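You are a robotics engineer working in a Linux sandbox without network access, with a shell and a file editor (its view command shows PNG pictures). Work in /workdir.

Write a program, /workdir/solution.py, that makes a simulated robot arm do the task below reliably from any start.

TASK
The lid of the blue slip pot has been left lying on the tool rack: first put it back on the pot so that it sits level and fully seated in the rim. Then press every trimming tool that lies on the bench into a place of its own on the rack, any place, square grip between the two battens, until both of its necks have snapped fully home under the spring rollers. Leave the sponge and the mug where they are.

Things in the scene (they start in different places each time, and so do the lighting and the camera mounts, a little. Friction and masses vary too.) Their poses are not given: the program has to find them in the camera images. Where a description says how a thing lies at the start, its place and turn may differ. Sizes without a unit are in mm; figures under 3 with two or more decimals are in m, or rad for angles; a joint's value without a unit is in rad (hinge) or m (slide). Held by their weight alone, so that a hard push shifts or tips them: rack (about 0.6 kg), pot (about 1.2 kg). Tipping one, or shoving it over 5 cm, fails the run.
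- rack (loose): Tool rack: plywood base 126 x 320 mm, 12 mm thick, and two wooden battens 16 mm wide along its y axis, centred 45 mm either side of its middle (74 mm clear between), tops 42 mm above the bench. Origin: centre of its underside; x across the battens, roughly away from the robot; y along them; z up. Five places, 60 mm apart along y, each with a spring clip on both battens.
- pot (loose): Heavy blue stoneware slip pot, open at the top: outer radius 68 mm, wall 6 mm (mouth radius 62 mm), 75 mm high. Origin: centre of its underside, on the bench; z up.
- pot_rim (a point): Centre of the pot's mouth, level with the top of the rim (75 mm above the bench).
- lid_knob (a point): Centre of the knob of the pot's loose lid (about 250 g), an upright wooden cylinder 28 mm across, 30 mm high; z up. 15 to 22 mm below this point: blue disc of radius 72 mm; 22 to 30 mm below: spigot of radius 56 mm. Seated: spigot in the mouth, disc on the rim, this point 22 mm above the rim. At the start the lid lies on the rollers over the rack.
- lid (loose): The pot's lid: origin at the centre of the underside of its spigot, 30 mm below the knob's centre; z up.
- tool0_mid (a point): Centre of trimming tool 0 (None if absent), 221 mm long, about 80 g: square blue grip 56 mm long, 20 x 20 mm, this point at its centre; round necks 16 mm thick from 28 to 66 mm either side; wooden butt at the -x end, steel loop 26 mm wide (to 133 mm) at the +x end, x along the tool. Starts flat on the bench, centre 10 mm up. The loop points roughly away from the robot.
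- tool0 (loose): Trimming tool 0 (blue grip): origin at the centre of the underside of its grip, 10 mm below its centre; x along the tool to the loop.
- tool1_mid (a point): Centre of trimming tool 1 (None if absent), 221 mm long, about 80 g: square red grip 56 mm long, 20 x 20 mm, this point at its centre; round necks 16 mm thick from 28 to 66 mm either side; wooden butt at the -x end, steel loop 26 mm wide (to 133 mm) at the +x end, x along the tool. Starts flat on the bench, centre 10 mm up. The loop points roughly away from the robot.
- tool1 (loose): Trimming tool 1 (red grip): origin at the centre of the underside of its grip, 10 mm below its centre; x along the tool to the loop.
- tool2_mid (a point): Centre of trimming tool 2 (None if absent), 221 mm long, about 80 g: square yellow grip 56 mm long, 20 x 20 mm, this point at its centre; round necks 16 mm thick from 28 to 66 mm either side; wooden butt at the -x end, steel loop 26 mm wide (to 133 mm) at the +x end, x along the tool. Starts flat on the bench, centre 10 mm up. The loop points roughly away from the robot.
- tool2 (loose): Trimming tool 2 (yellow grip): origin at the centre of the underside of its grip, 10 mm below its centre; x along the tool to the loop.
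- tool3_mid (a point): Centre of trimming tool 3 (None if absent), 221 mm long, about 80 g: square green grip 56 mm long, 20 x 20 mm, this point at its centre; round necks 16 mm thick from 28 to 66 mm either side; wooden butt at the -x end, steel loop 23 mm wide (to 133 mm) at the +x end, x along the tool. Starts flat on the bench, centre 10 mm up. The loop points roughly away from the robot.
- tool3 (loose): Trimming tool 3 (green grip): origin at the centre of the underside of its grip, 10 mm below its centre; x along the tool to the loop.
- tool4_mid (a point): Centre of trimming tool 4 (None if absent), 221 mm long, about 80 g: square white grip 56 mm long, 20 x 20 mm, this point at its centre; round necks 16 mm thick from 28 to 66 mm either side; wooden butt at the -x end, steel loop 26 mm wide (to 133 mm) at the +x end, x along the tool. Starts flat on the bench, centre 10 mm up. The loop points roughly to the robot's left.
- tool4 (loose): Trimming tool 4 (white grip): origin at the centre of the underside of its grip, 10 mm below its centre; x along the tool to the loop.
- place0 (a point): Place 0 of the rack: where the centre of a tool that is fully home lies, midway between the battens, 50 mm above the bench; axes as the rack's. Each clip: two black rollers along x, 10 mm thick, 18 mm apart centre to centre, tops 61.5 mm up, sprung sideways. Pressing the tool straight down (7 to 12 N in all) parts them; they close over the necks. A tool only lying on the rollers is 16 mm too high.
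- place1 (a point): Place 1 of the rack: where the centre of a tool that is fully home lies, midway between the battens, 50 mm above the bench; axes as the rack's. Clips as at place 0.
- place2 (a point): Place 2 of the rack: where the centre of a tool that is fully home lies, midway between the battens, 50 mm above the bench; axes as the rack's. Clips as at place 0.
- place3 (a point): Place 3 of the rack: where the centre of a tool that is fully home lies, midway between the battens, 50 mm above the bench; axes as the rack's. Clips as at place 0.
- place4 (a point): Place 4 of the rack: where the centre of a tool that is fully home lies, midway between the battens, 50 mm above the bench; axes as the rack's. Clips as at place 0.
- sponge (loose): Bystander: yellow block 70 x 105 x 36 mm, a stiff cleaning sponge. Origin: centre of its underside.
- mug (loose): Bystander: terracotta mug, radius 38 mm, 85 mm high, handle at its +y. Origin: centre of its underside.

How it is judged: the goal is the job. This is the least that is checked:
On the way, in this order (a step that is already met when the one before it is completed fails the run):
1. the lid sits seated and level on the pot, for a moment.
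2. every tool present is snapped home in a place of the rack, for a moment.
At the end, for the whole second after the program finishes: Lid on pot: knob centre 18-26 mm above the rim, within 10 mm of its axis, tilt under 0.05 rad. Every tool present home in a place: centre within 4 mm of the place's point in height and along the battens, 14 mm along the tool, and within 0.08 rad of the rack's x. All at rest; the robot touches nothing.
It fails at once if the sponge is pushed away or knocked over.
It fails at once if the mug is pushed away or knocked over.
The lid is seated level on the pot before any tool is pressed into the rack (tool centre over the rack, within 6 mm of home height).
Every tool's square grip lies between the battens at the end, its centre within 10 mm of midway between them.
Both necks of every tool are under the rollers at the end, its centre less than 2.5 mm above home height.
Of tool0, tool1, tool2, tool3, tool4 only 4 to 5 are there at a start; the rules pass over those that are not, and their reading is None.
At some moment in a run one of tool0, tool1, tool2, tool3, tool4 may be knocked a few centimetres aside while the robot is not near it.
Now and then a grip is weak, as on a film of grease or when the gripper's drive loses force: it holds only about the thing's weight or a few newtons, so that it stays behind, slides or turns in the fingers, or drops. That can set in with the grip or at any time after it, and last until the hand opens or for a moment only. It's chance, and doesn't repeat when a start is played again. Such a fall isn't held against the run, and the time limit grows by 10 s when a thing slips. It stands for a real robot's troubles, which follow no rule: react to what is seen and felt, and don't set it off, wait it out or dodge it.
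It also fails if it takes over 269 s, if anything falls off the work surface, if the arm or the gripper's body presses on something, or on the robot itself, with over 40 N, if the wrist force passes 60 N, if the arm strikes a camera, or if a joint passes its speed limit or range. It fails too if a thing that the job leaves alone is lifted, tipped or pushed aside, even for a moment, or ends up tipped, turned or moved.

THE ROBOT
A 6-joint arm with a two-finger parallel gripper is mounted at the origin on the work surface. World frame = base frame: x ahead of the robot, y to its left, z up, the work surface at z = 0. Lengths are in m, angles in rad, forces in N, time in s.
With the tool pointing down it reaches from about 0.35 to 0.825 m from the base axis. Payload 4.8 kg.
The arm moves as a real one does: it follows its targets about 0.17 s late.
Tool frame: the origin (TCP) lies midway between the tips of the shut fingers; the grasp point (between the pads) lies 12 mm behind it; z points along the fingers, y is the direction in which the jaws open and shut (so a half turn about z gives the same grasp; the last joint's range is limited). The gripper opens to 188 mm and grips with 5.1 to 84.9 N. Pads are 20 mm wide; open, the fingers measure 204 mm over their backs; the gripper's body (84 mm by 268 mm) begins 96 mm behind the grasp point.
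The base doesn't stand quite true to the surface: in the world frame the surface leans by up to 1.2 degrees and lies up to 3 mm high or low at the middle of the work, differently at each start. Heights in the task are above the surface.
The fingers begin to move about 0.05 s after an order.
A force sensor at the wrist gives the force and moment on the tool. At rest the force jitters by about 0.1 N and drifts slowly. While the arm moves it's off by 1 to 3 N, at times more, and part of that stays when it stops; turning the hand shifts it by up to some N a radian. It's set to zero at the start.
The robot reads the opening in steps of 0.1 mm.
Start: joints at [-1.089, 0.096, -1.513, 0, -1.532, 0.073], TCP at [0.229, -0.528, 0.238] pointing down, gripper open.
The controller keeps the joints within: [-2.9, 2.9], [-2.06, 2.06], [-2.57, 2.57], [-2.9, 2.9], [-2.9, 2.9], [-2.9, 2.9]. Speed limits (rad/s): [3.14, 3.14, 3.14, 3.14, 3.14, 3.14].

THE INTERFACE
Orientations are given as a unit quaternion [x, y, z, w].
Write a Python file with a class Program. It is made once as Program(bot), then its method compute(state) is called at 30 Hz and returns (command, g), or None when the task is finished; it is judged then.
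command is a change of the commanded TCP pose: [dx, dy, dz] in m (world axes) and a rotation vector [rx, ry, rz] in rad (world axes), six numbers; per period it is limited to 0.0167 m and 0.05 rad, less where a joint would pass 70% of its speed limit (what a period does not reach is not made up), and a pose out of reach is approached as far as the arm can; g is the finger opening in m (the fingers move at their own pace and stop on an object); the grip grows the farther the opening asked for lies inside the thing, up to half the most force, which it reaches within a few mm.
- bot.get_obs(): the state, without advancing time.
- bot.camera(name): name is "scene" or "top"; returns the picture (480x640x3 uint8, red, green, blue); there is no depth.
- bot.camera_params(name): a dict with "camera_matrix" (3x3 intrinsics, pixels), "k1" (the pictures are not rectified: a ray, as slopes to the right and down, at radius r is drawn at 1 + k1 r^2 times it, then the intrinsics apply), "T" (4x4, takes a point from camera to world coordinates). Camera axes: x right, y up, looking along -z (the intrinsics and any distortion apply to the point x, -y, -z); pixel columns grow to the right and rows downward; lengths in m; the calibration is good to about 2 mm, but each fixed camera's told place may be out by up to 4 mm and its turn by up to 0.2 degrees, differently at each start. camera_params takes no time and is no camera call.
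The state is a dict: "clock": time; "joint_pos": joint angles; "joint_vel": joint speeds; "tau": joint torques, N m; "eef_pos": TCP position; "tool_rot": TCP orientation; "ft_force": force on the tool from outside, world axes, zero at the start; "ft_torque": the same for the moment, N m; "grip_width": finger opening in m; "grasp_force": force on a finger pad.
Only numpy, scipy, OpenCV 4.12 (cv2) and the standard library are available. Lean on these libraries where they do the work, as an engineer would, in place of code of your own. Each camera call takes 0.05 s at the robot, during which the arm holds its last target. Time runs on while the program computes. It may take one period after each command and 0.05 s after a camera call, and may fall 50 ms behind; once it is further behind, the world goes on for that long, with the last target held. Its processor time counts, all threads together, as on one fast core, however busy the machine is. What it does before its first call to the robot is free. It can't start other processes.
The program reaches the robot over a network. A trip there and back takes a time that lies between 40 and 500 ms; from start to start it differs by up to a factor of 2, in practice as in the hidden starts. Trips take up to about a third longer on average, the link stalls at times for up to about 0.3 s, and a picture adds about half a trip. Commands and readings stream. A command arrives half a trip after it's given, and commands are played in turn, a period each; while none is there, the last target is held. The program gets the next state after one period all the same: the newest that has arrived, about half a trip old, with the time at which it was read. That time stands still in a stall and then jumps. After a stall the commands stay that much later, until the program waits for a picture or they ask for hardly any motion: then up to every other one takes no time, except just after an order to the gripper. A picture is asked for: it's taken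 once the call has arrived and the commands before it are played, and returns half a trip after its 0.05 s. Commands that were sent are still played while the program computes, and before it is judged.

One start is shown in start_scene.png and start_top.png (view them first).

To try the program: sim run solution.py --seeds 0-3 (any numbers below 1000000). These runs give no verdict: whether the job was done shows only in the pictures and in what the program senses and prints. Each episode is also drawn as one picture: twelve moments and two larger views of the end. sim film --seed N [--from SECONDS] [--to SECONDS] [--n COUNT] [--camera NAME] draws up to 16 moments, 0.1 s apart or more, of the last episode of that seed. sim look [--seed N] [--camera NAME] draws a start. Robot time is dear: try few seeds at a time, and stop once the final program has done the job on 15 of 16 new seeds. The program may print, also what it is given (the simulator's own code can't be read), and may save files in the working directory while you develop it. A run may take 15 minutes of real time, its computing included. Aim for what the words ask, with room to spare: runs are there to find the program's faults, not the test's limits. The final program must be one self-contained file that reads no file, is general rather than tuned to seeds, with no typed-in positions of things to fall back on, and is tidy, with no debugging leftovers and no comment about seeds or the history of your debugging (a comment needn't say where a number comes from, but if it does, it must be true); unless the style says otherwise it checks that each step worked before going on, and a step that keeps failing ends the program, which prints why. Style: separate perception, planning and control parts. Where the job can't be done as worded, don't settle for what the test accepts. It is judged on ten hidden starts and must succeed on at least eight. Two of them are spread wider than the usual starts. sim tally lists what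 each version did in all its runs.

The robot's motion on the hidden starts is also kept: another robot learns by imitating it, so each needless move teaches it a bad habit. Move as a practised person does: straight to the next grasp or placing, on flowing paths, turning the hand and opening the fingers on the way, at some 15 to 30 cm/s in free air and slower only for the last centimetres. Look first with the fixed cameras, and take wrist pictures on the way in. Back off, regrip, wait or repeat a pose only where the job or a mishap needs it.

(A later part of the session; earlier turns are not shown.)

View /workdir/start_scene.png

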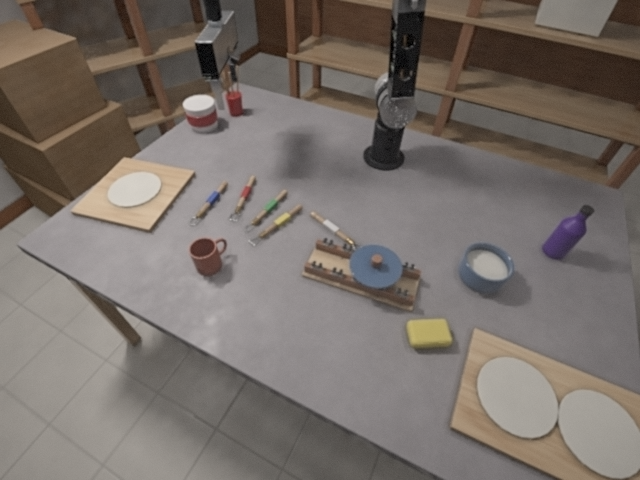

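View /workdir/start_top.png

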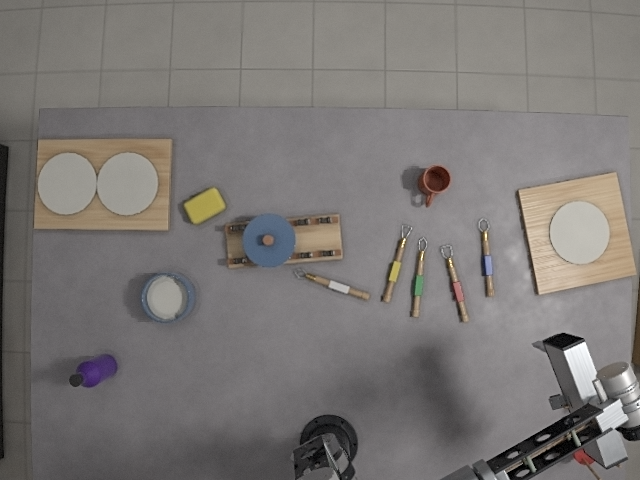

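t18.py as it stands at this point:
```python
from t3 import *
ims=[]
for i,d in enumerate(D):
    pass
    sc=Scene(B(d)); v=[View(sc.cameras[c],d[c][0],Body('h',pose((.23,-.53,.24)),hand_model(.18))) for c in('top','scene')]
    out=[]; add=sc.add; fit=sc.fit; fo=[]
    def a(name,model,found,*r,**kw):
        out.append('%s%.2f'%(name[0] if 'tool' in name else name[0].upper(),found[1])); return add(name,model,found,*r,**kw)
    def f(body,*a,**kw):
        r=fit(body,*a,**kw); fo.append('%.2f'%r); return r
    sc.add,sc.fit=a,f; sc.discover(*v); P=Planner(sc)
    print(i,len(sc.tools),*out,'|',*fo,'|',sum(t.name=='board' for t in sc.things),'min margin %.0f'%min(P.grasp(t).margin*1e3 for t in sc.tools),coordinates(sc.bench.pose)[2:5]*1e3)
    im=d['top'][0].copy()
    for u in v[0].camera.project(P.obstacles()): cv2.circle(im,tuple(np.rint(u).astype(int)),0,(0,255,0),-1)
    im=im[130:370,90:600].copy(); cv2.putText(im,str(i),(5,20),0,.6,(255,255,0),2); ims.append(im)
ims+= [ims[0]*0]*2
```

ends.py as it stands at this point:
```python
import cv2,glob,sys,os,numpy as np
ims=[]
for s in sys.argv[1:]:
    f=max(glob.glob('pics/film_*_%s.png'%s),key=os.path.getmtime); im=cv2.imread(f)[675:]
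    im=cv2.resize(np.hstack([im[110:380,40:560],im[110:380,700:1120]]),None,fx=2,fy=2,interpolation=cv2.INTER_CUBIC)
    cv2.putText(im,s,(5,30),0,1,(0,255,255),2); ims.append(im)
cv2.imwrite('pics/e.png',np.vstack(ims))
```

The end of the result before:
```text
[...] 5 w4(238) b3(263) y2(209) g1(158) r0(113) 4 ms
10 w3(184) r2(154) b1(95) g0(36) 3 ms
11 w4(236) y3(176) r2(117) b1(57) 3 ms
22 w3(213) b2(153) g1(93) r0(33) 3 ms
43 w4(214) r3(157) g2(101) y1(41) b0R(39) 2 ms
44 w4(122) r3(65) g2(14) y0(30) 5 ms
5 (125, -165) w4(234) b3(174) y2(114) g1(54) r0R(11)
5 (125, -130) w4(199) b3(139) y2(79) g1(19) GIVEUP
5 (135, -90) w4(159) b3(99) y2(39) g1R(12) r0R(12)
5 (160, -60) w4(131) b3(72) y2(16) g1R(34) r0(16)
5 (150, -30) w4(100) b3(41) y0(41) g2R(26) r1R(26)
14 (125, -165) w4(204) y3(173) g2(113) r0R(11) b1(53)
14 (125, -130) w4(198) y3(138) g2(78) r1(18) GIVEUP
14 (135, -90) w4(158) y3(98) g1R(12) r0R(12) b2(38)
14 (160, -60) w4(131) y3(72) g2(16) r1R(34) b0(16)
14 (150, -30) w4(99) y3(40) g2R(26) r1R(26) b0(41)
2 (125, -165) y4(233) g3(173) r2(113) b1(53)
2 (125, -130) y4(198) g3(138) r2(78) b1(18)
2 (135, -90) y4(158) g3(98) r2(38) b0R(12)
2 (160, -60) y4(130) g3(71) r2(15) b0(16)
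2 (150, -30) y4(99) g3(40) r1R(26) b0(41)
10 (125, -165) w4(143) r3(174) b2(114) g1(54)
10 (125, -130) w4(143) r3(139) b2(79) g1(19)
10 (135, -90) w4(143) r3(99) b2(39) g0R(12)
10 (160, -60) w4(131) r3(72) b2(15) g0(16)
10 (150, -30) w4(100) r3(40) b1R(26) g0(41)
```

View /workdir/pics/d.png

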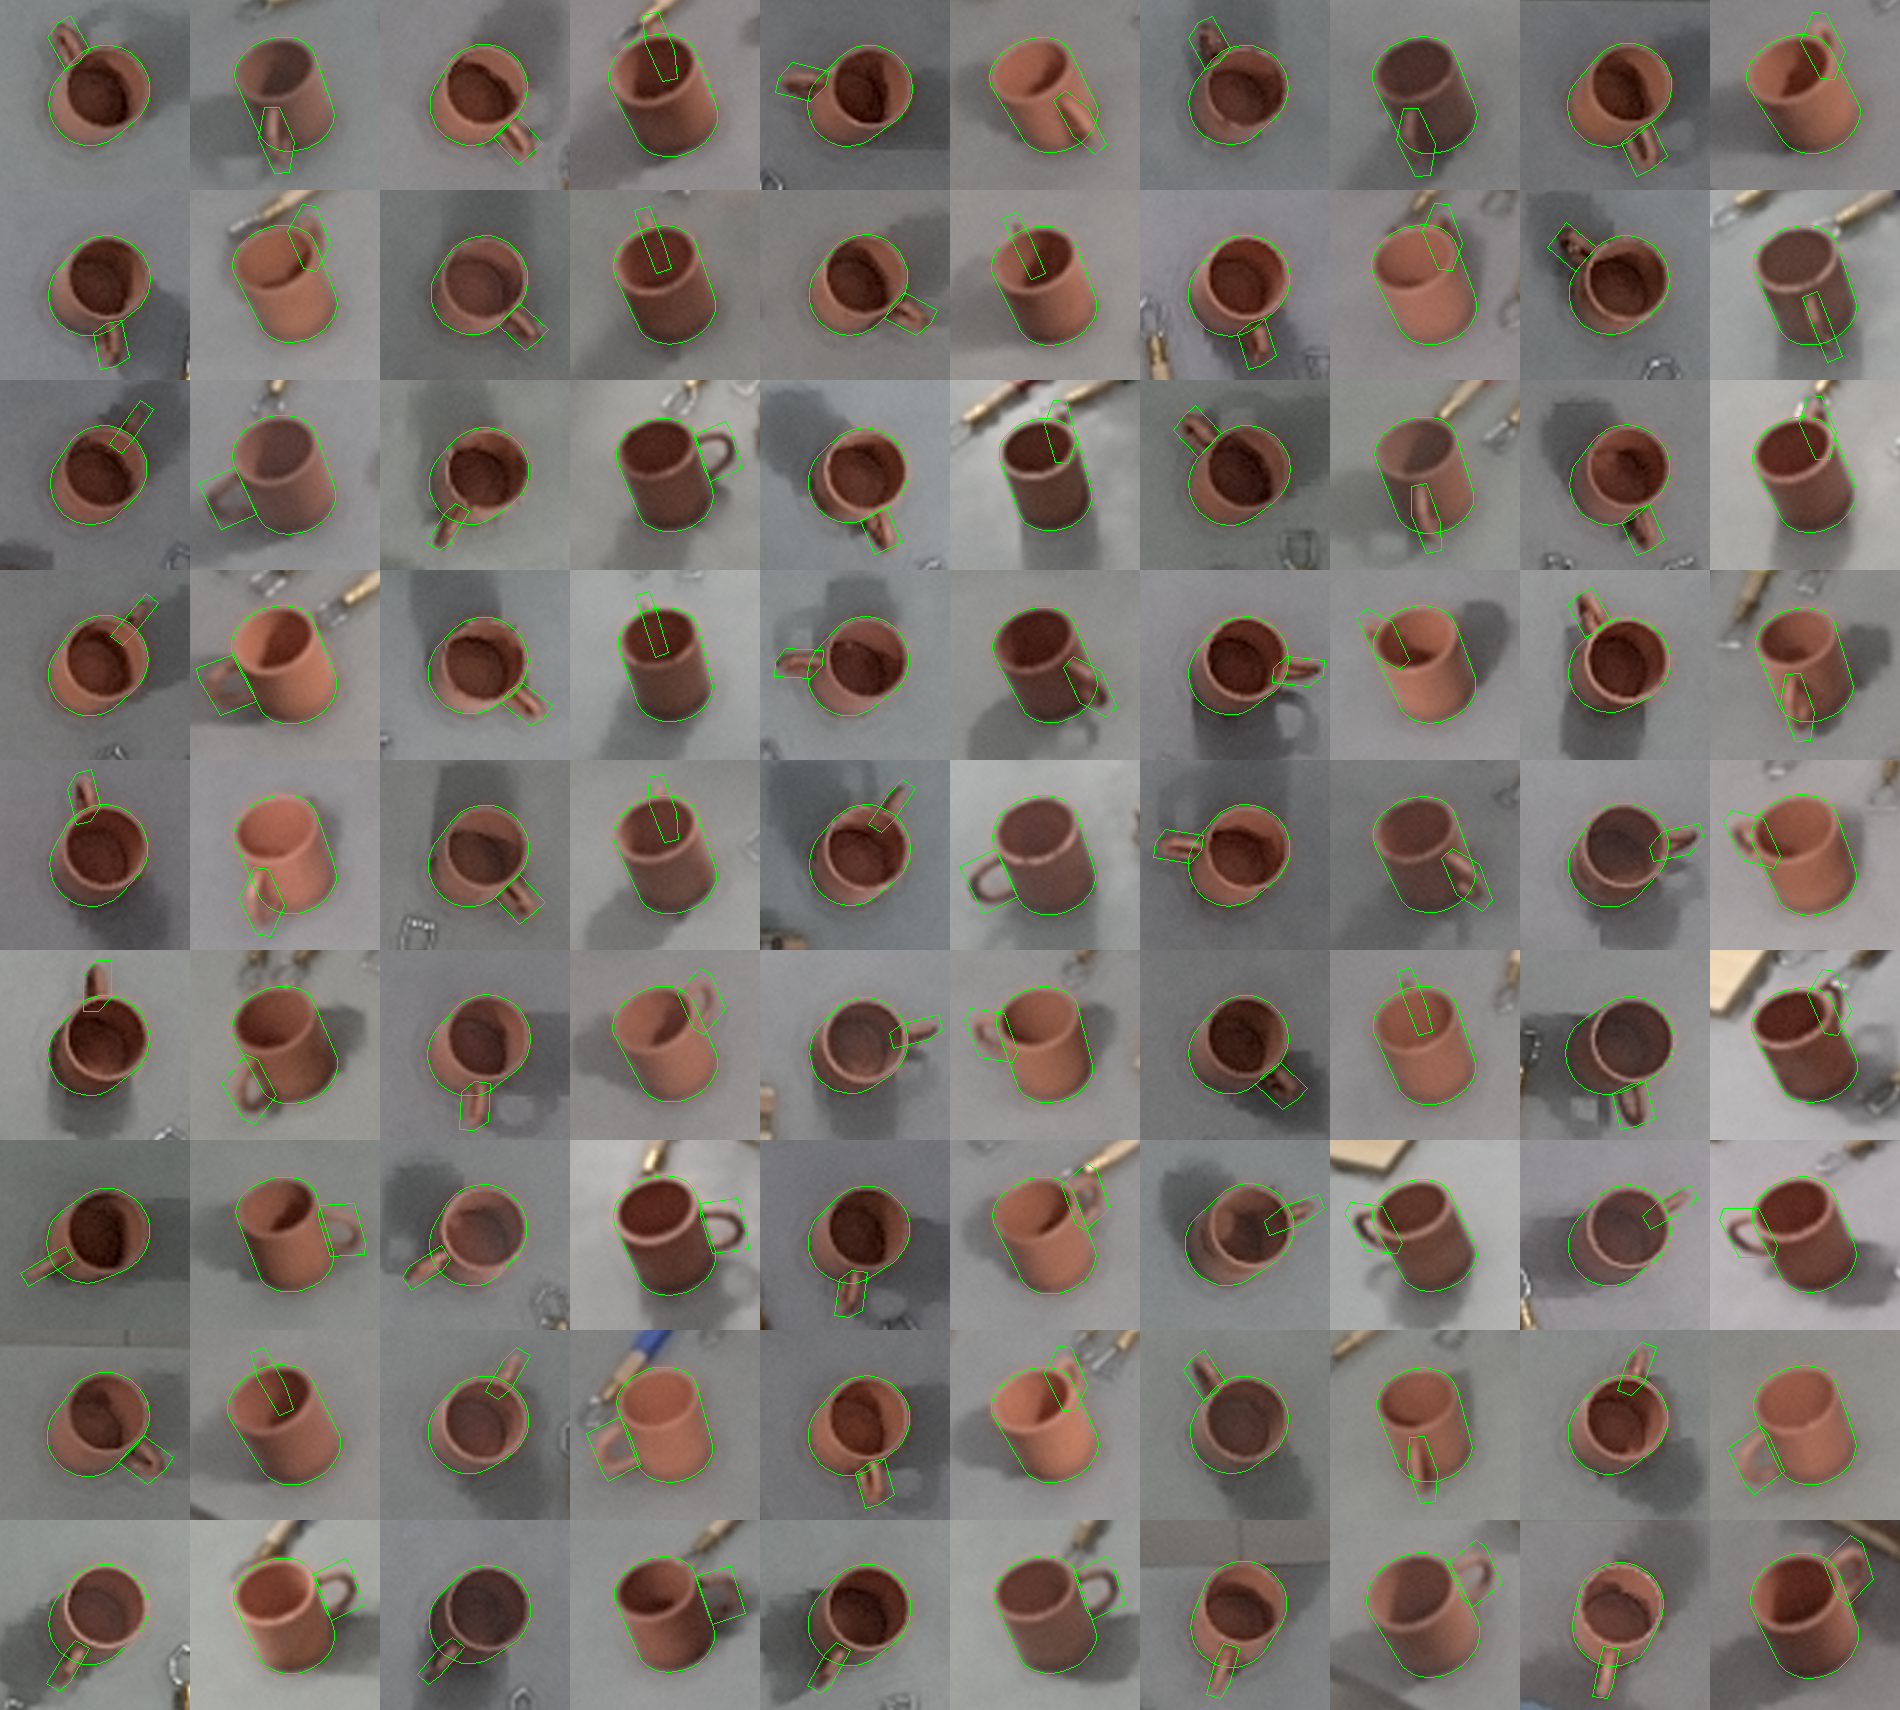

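```bash
cd /workdir && python3 t18.py | cut -d' ' -f2 | tr -d '\n'; echo; sim run solution.py --seeds 100,137 | grep -v drawn; sim tally | tail -1; python3 ends.py 100 137; sim film --seed 137 --from 44 --to 56 --n 16 --camera top; cp $(ls -t pics/part_*_137.png | head -1) pics/f.png
```

View /workdir/pics/e.png

View /workdir/pics/f.png

```text
44444554454445555555544555444545554445544445
seed 100: ran (44.23 s, 1.21 s of it while the program computed)
  peaks (forces smoothed over 0.04 s; joint_speed as a share of its limit): {'wrist_N': 18.22, 'joint_speed': 0.49}
  printed:
    Done: the lid is on the pot and 4 tools are in the rack.
seed 137: ran (63.59 s, 1.34 s of it while the program computed)
  peaks (forces smoothed over 0.04 s; joint_speed as a share of its limit): {'wrist_N': 23.57, 'joint_speed': 0.54}
  printed:
    45.3 s, yellow tool: it is not where it was
    Done: the lid is on the pot and 5 tools are in the rack.
2 run
version 16, solution.py as it stands: 2 runs, on seeds 100,137; peak wrist force 24 N, highest fall 0 mm, largest shift of a thing to be left alone 0 mm
picture: /workdir/pics/part_5_137.png
```

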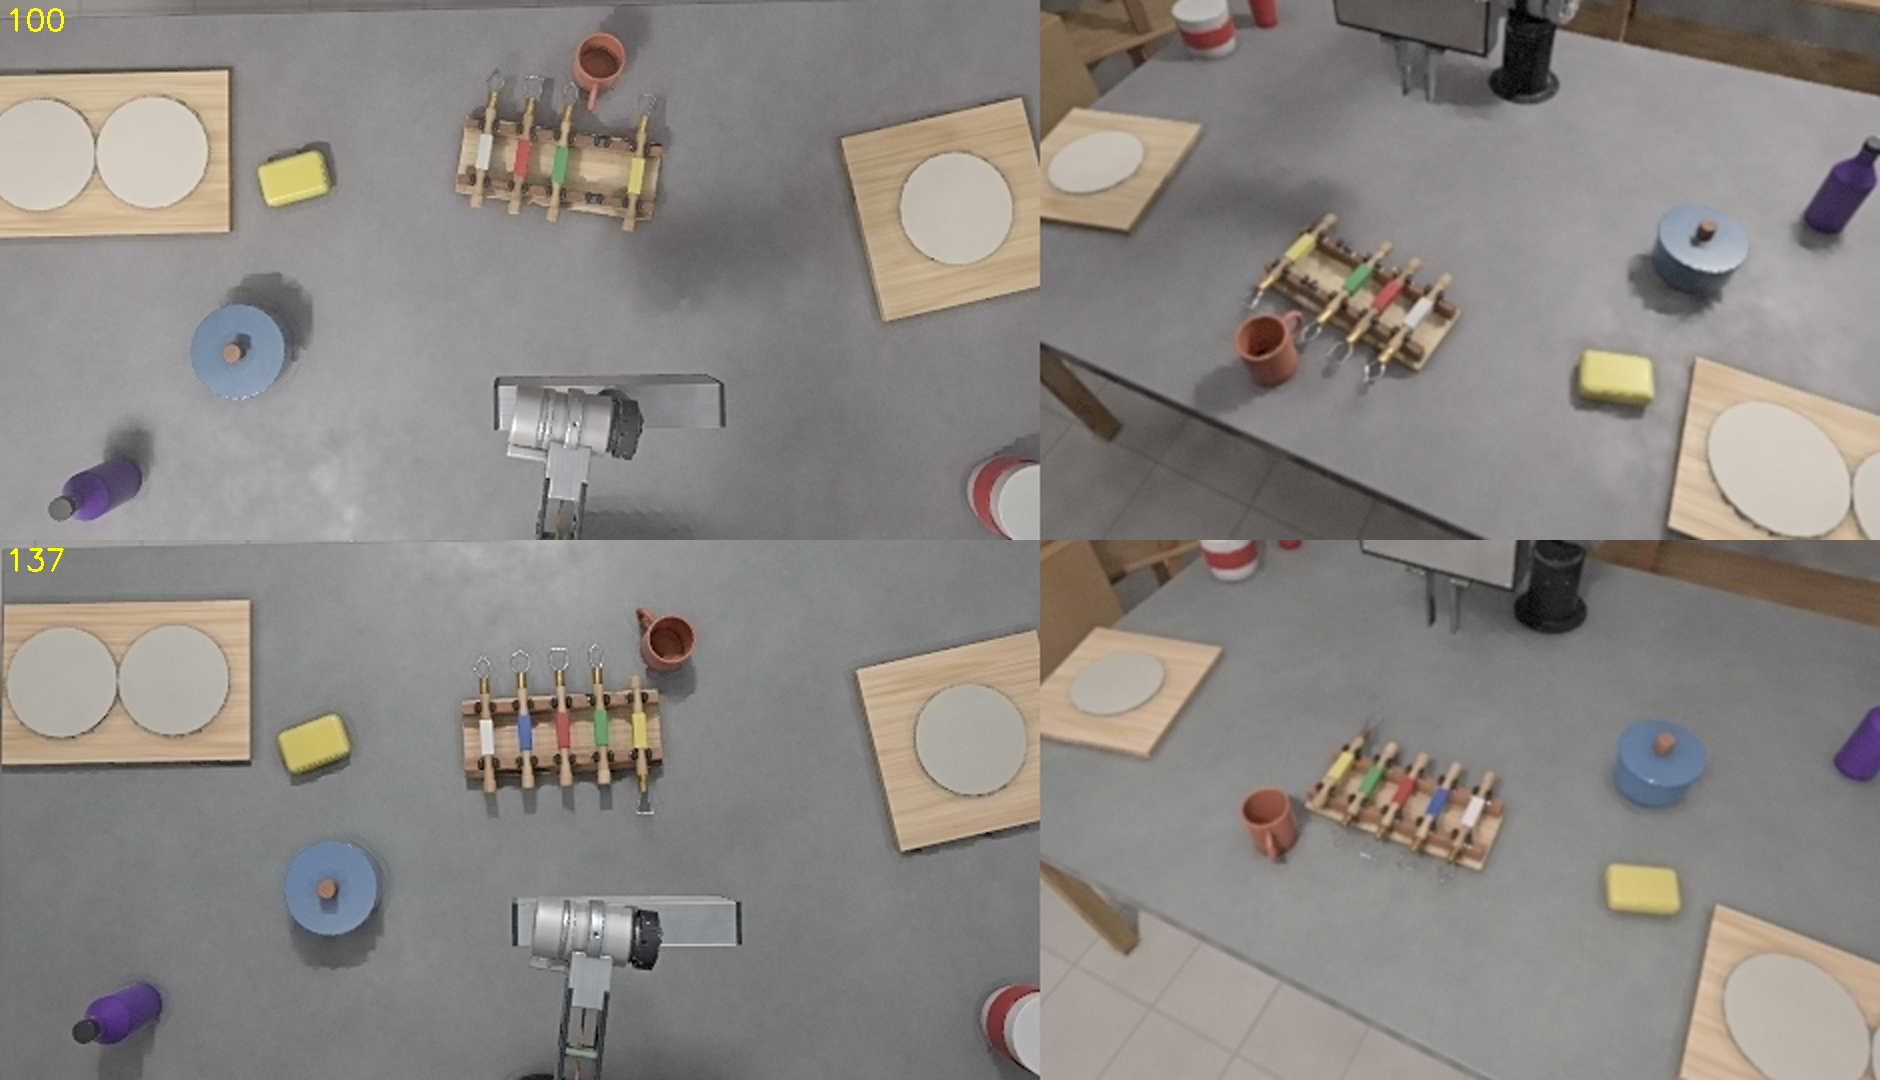

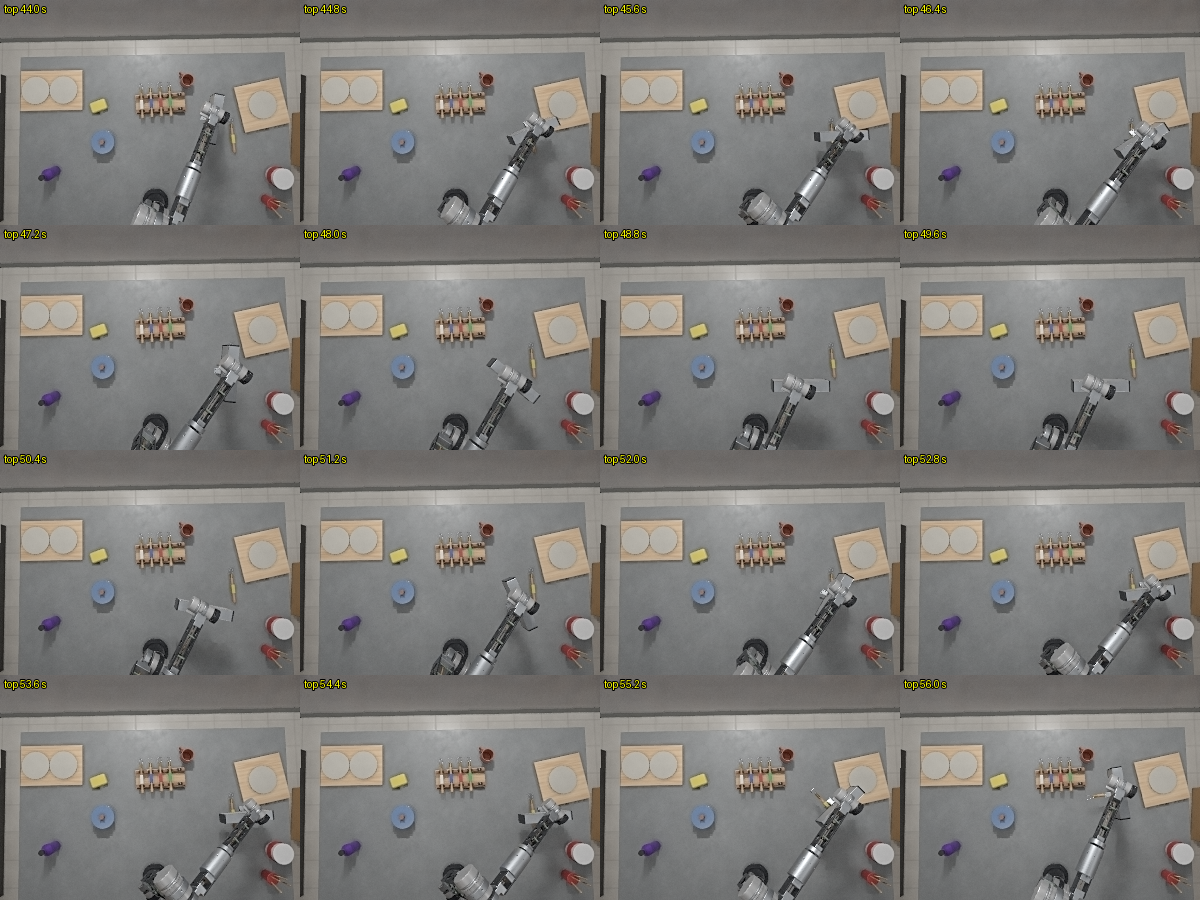

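```bash
cd /workdir && python3 - <<'EOF'
import re,ast
s=open('solution.py').read(); t=ast.parse(s); names=set()
for n in ast.walk(t):
    if isinstance(n,(ast.FunctionDef,ast.ClassDef)): names.add(n.name)
    if isinstance(n,ast.Name) and isinstance(n.ctx,ast.Store): names.add(n.id)
    if isinstance(n,ast.Attribute) and isinstance(n.ctx,ast.Store): names.add(n.attr)
    if isinstance(n,ast.arg): names.add(n.arg)
print([n for n in names if len(re.findall(r'\b%s\b'%n,s))<2])
EOF
grep -n -i -E "seed|debug|open\(|pickle|todo" solution.py; grep -n "#" solution.py | grep -v "====\|-----"; md5sum solution.py; sim run solution.py --seeds 140-143 | grep -v drawn; python3 ends.py 140 141 142 143
```

View /workdir/pics/e.png

```text
['Program', 'compute']
1225:    def wait_open(self):
1238:        yield from self.wait_open()
1339:            yield from self.wait_open()
1382:            yield from self.wait_open()
109:# A material against the grey bench: its hue as log(R/B) and log(G/sqrt(RB)), how much it counts
110:# as lighter at an edge, and the error of hue that is allowed.
118:Part = namedtuple("Part", "vertices material fitted")      # a convex solid
119:Patch = namedtuple("Patch", "points material wanted floor")  # colour expected (or not) at points
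121:Solid = namedtuple("Solid", "vertices part level")         # a part in the world
128:ON_ROLLERS = 16 * MM                # above home
129:LID_ON_RACK = 91.5 * MM             # heights of the knob's centre
190:# The sponge is low and only passed over, so a plain drum will do.
310:        response += 0.02 * cv2.GaussianBlur(response, (0, 0), 4)       # one peak to a plateau
354:            change[change[:, :2].any(axis=1), 2] = 0        # hue is the better guide: shade leaves it be
449:    EDGE_NOISE, SHIFT_BIAS, SWELL_BIAS, STRETCH_BIAS = 0.7, 0.22, 0.4, 0.2     # pixels
488:    SEEN = 0.45         # least colour score of a thing that is there
489:    CLEAR = 0.6         # the same, for a thing in plain view
490:    GLIMPSED = 0.28     # the same, where the fingers may cover or shade it
491:    SUPPORTED = 0.5     # least share of a fitted outline that must lie on edges
492:    PROVEN = 1.3        # least sum of score and share for a tool that is not yet known to be there
791:        elif is_lid and tilt(body.pose) > 0.12:     # y level, so that the hand's long body is too
823:CLEARANCE = 20 * MM         # above obstacles on the way
826:AMPLE_ROOM, LEAST_ROOM = 12 * MM, 2 * MM        # between a racked tool and what stands by the rack
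829:Berth = namedtuple("Berth", "index offset room")    # a place, the tool's pose in it, the gap to things beside it
1144:    ATTEMPTS = 6            # per thing
1145:    HARD_STOP = 16.0        # N; more than the rollers can resist
1151:        self.load = None            # the held body and its pose in the hand
1152:        self.taken_at = None        # where the hand took it
1153:        self.unchecked = []         # put in place by feel, not yet seen there
1154:        self.felt_home = Counter()  # how often each thing was felt to arrive in its place
1156:        self.in_step = False        # whether the commanded pose has been matched to the arm's
1293:                    return      # it stayed behind, and the next approach looks at it anyway
717e56bb2d6fd4dc57d6a244843589ef  solution.py
seed 140: ran (58.28 s, 1.48 s of it while the program computed)
  peaks (forces smoothed over 0.04 s; joint_speed as a share of its limit): {'wrist_N': 18.84, 'joint_speed': 0.55}
  printed:
    13.9 s, white tool: it slipped out of the fingers
    16.4 s, white tool: it slipped out of the fingers
    Done: the lid is on the pot and 5 tools are in the rack.
seed 141: ran (46.33 s, 1.69 s of it while the program computed)
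  peaks (forces smoothed over 0.04 s; joint_speed as a share of its limit): {'wrist_N': 21.21, 'joint_speed': 0.47}
  printed:
    Done: the lid is on the pot and 4 tools are in the rack.
seed 142: ran (53.53 s, 1.9 s of it while the program computed)
  peaks (forces smoothed over 0.04 s; joint_speed as a share of its limit): {'wrist_N': 22.04, 'joint_speed': 0.44}
  printed:
    Done: the lid is on the pot and 5 tools are in the rack.
seed 143: ran (55.85 s, 1.72 s of it while the program computed)
  peaks (forces smoothed over 0.04 s; joint_speed as a share of its limit): {'wrist_N': 19.21, 'joint_speed': 0.57}
  printed:
    Done: the lid is on the pot and 5 tools are in the rack.
4 run
```

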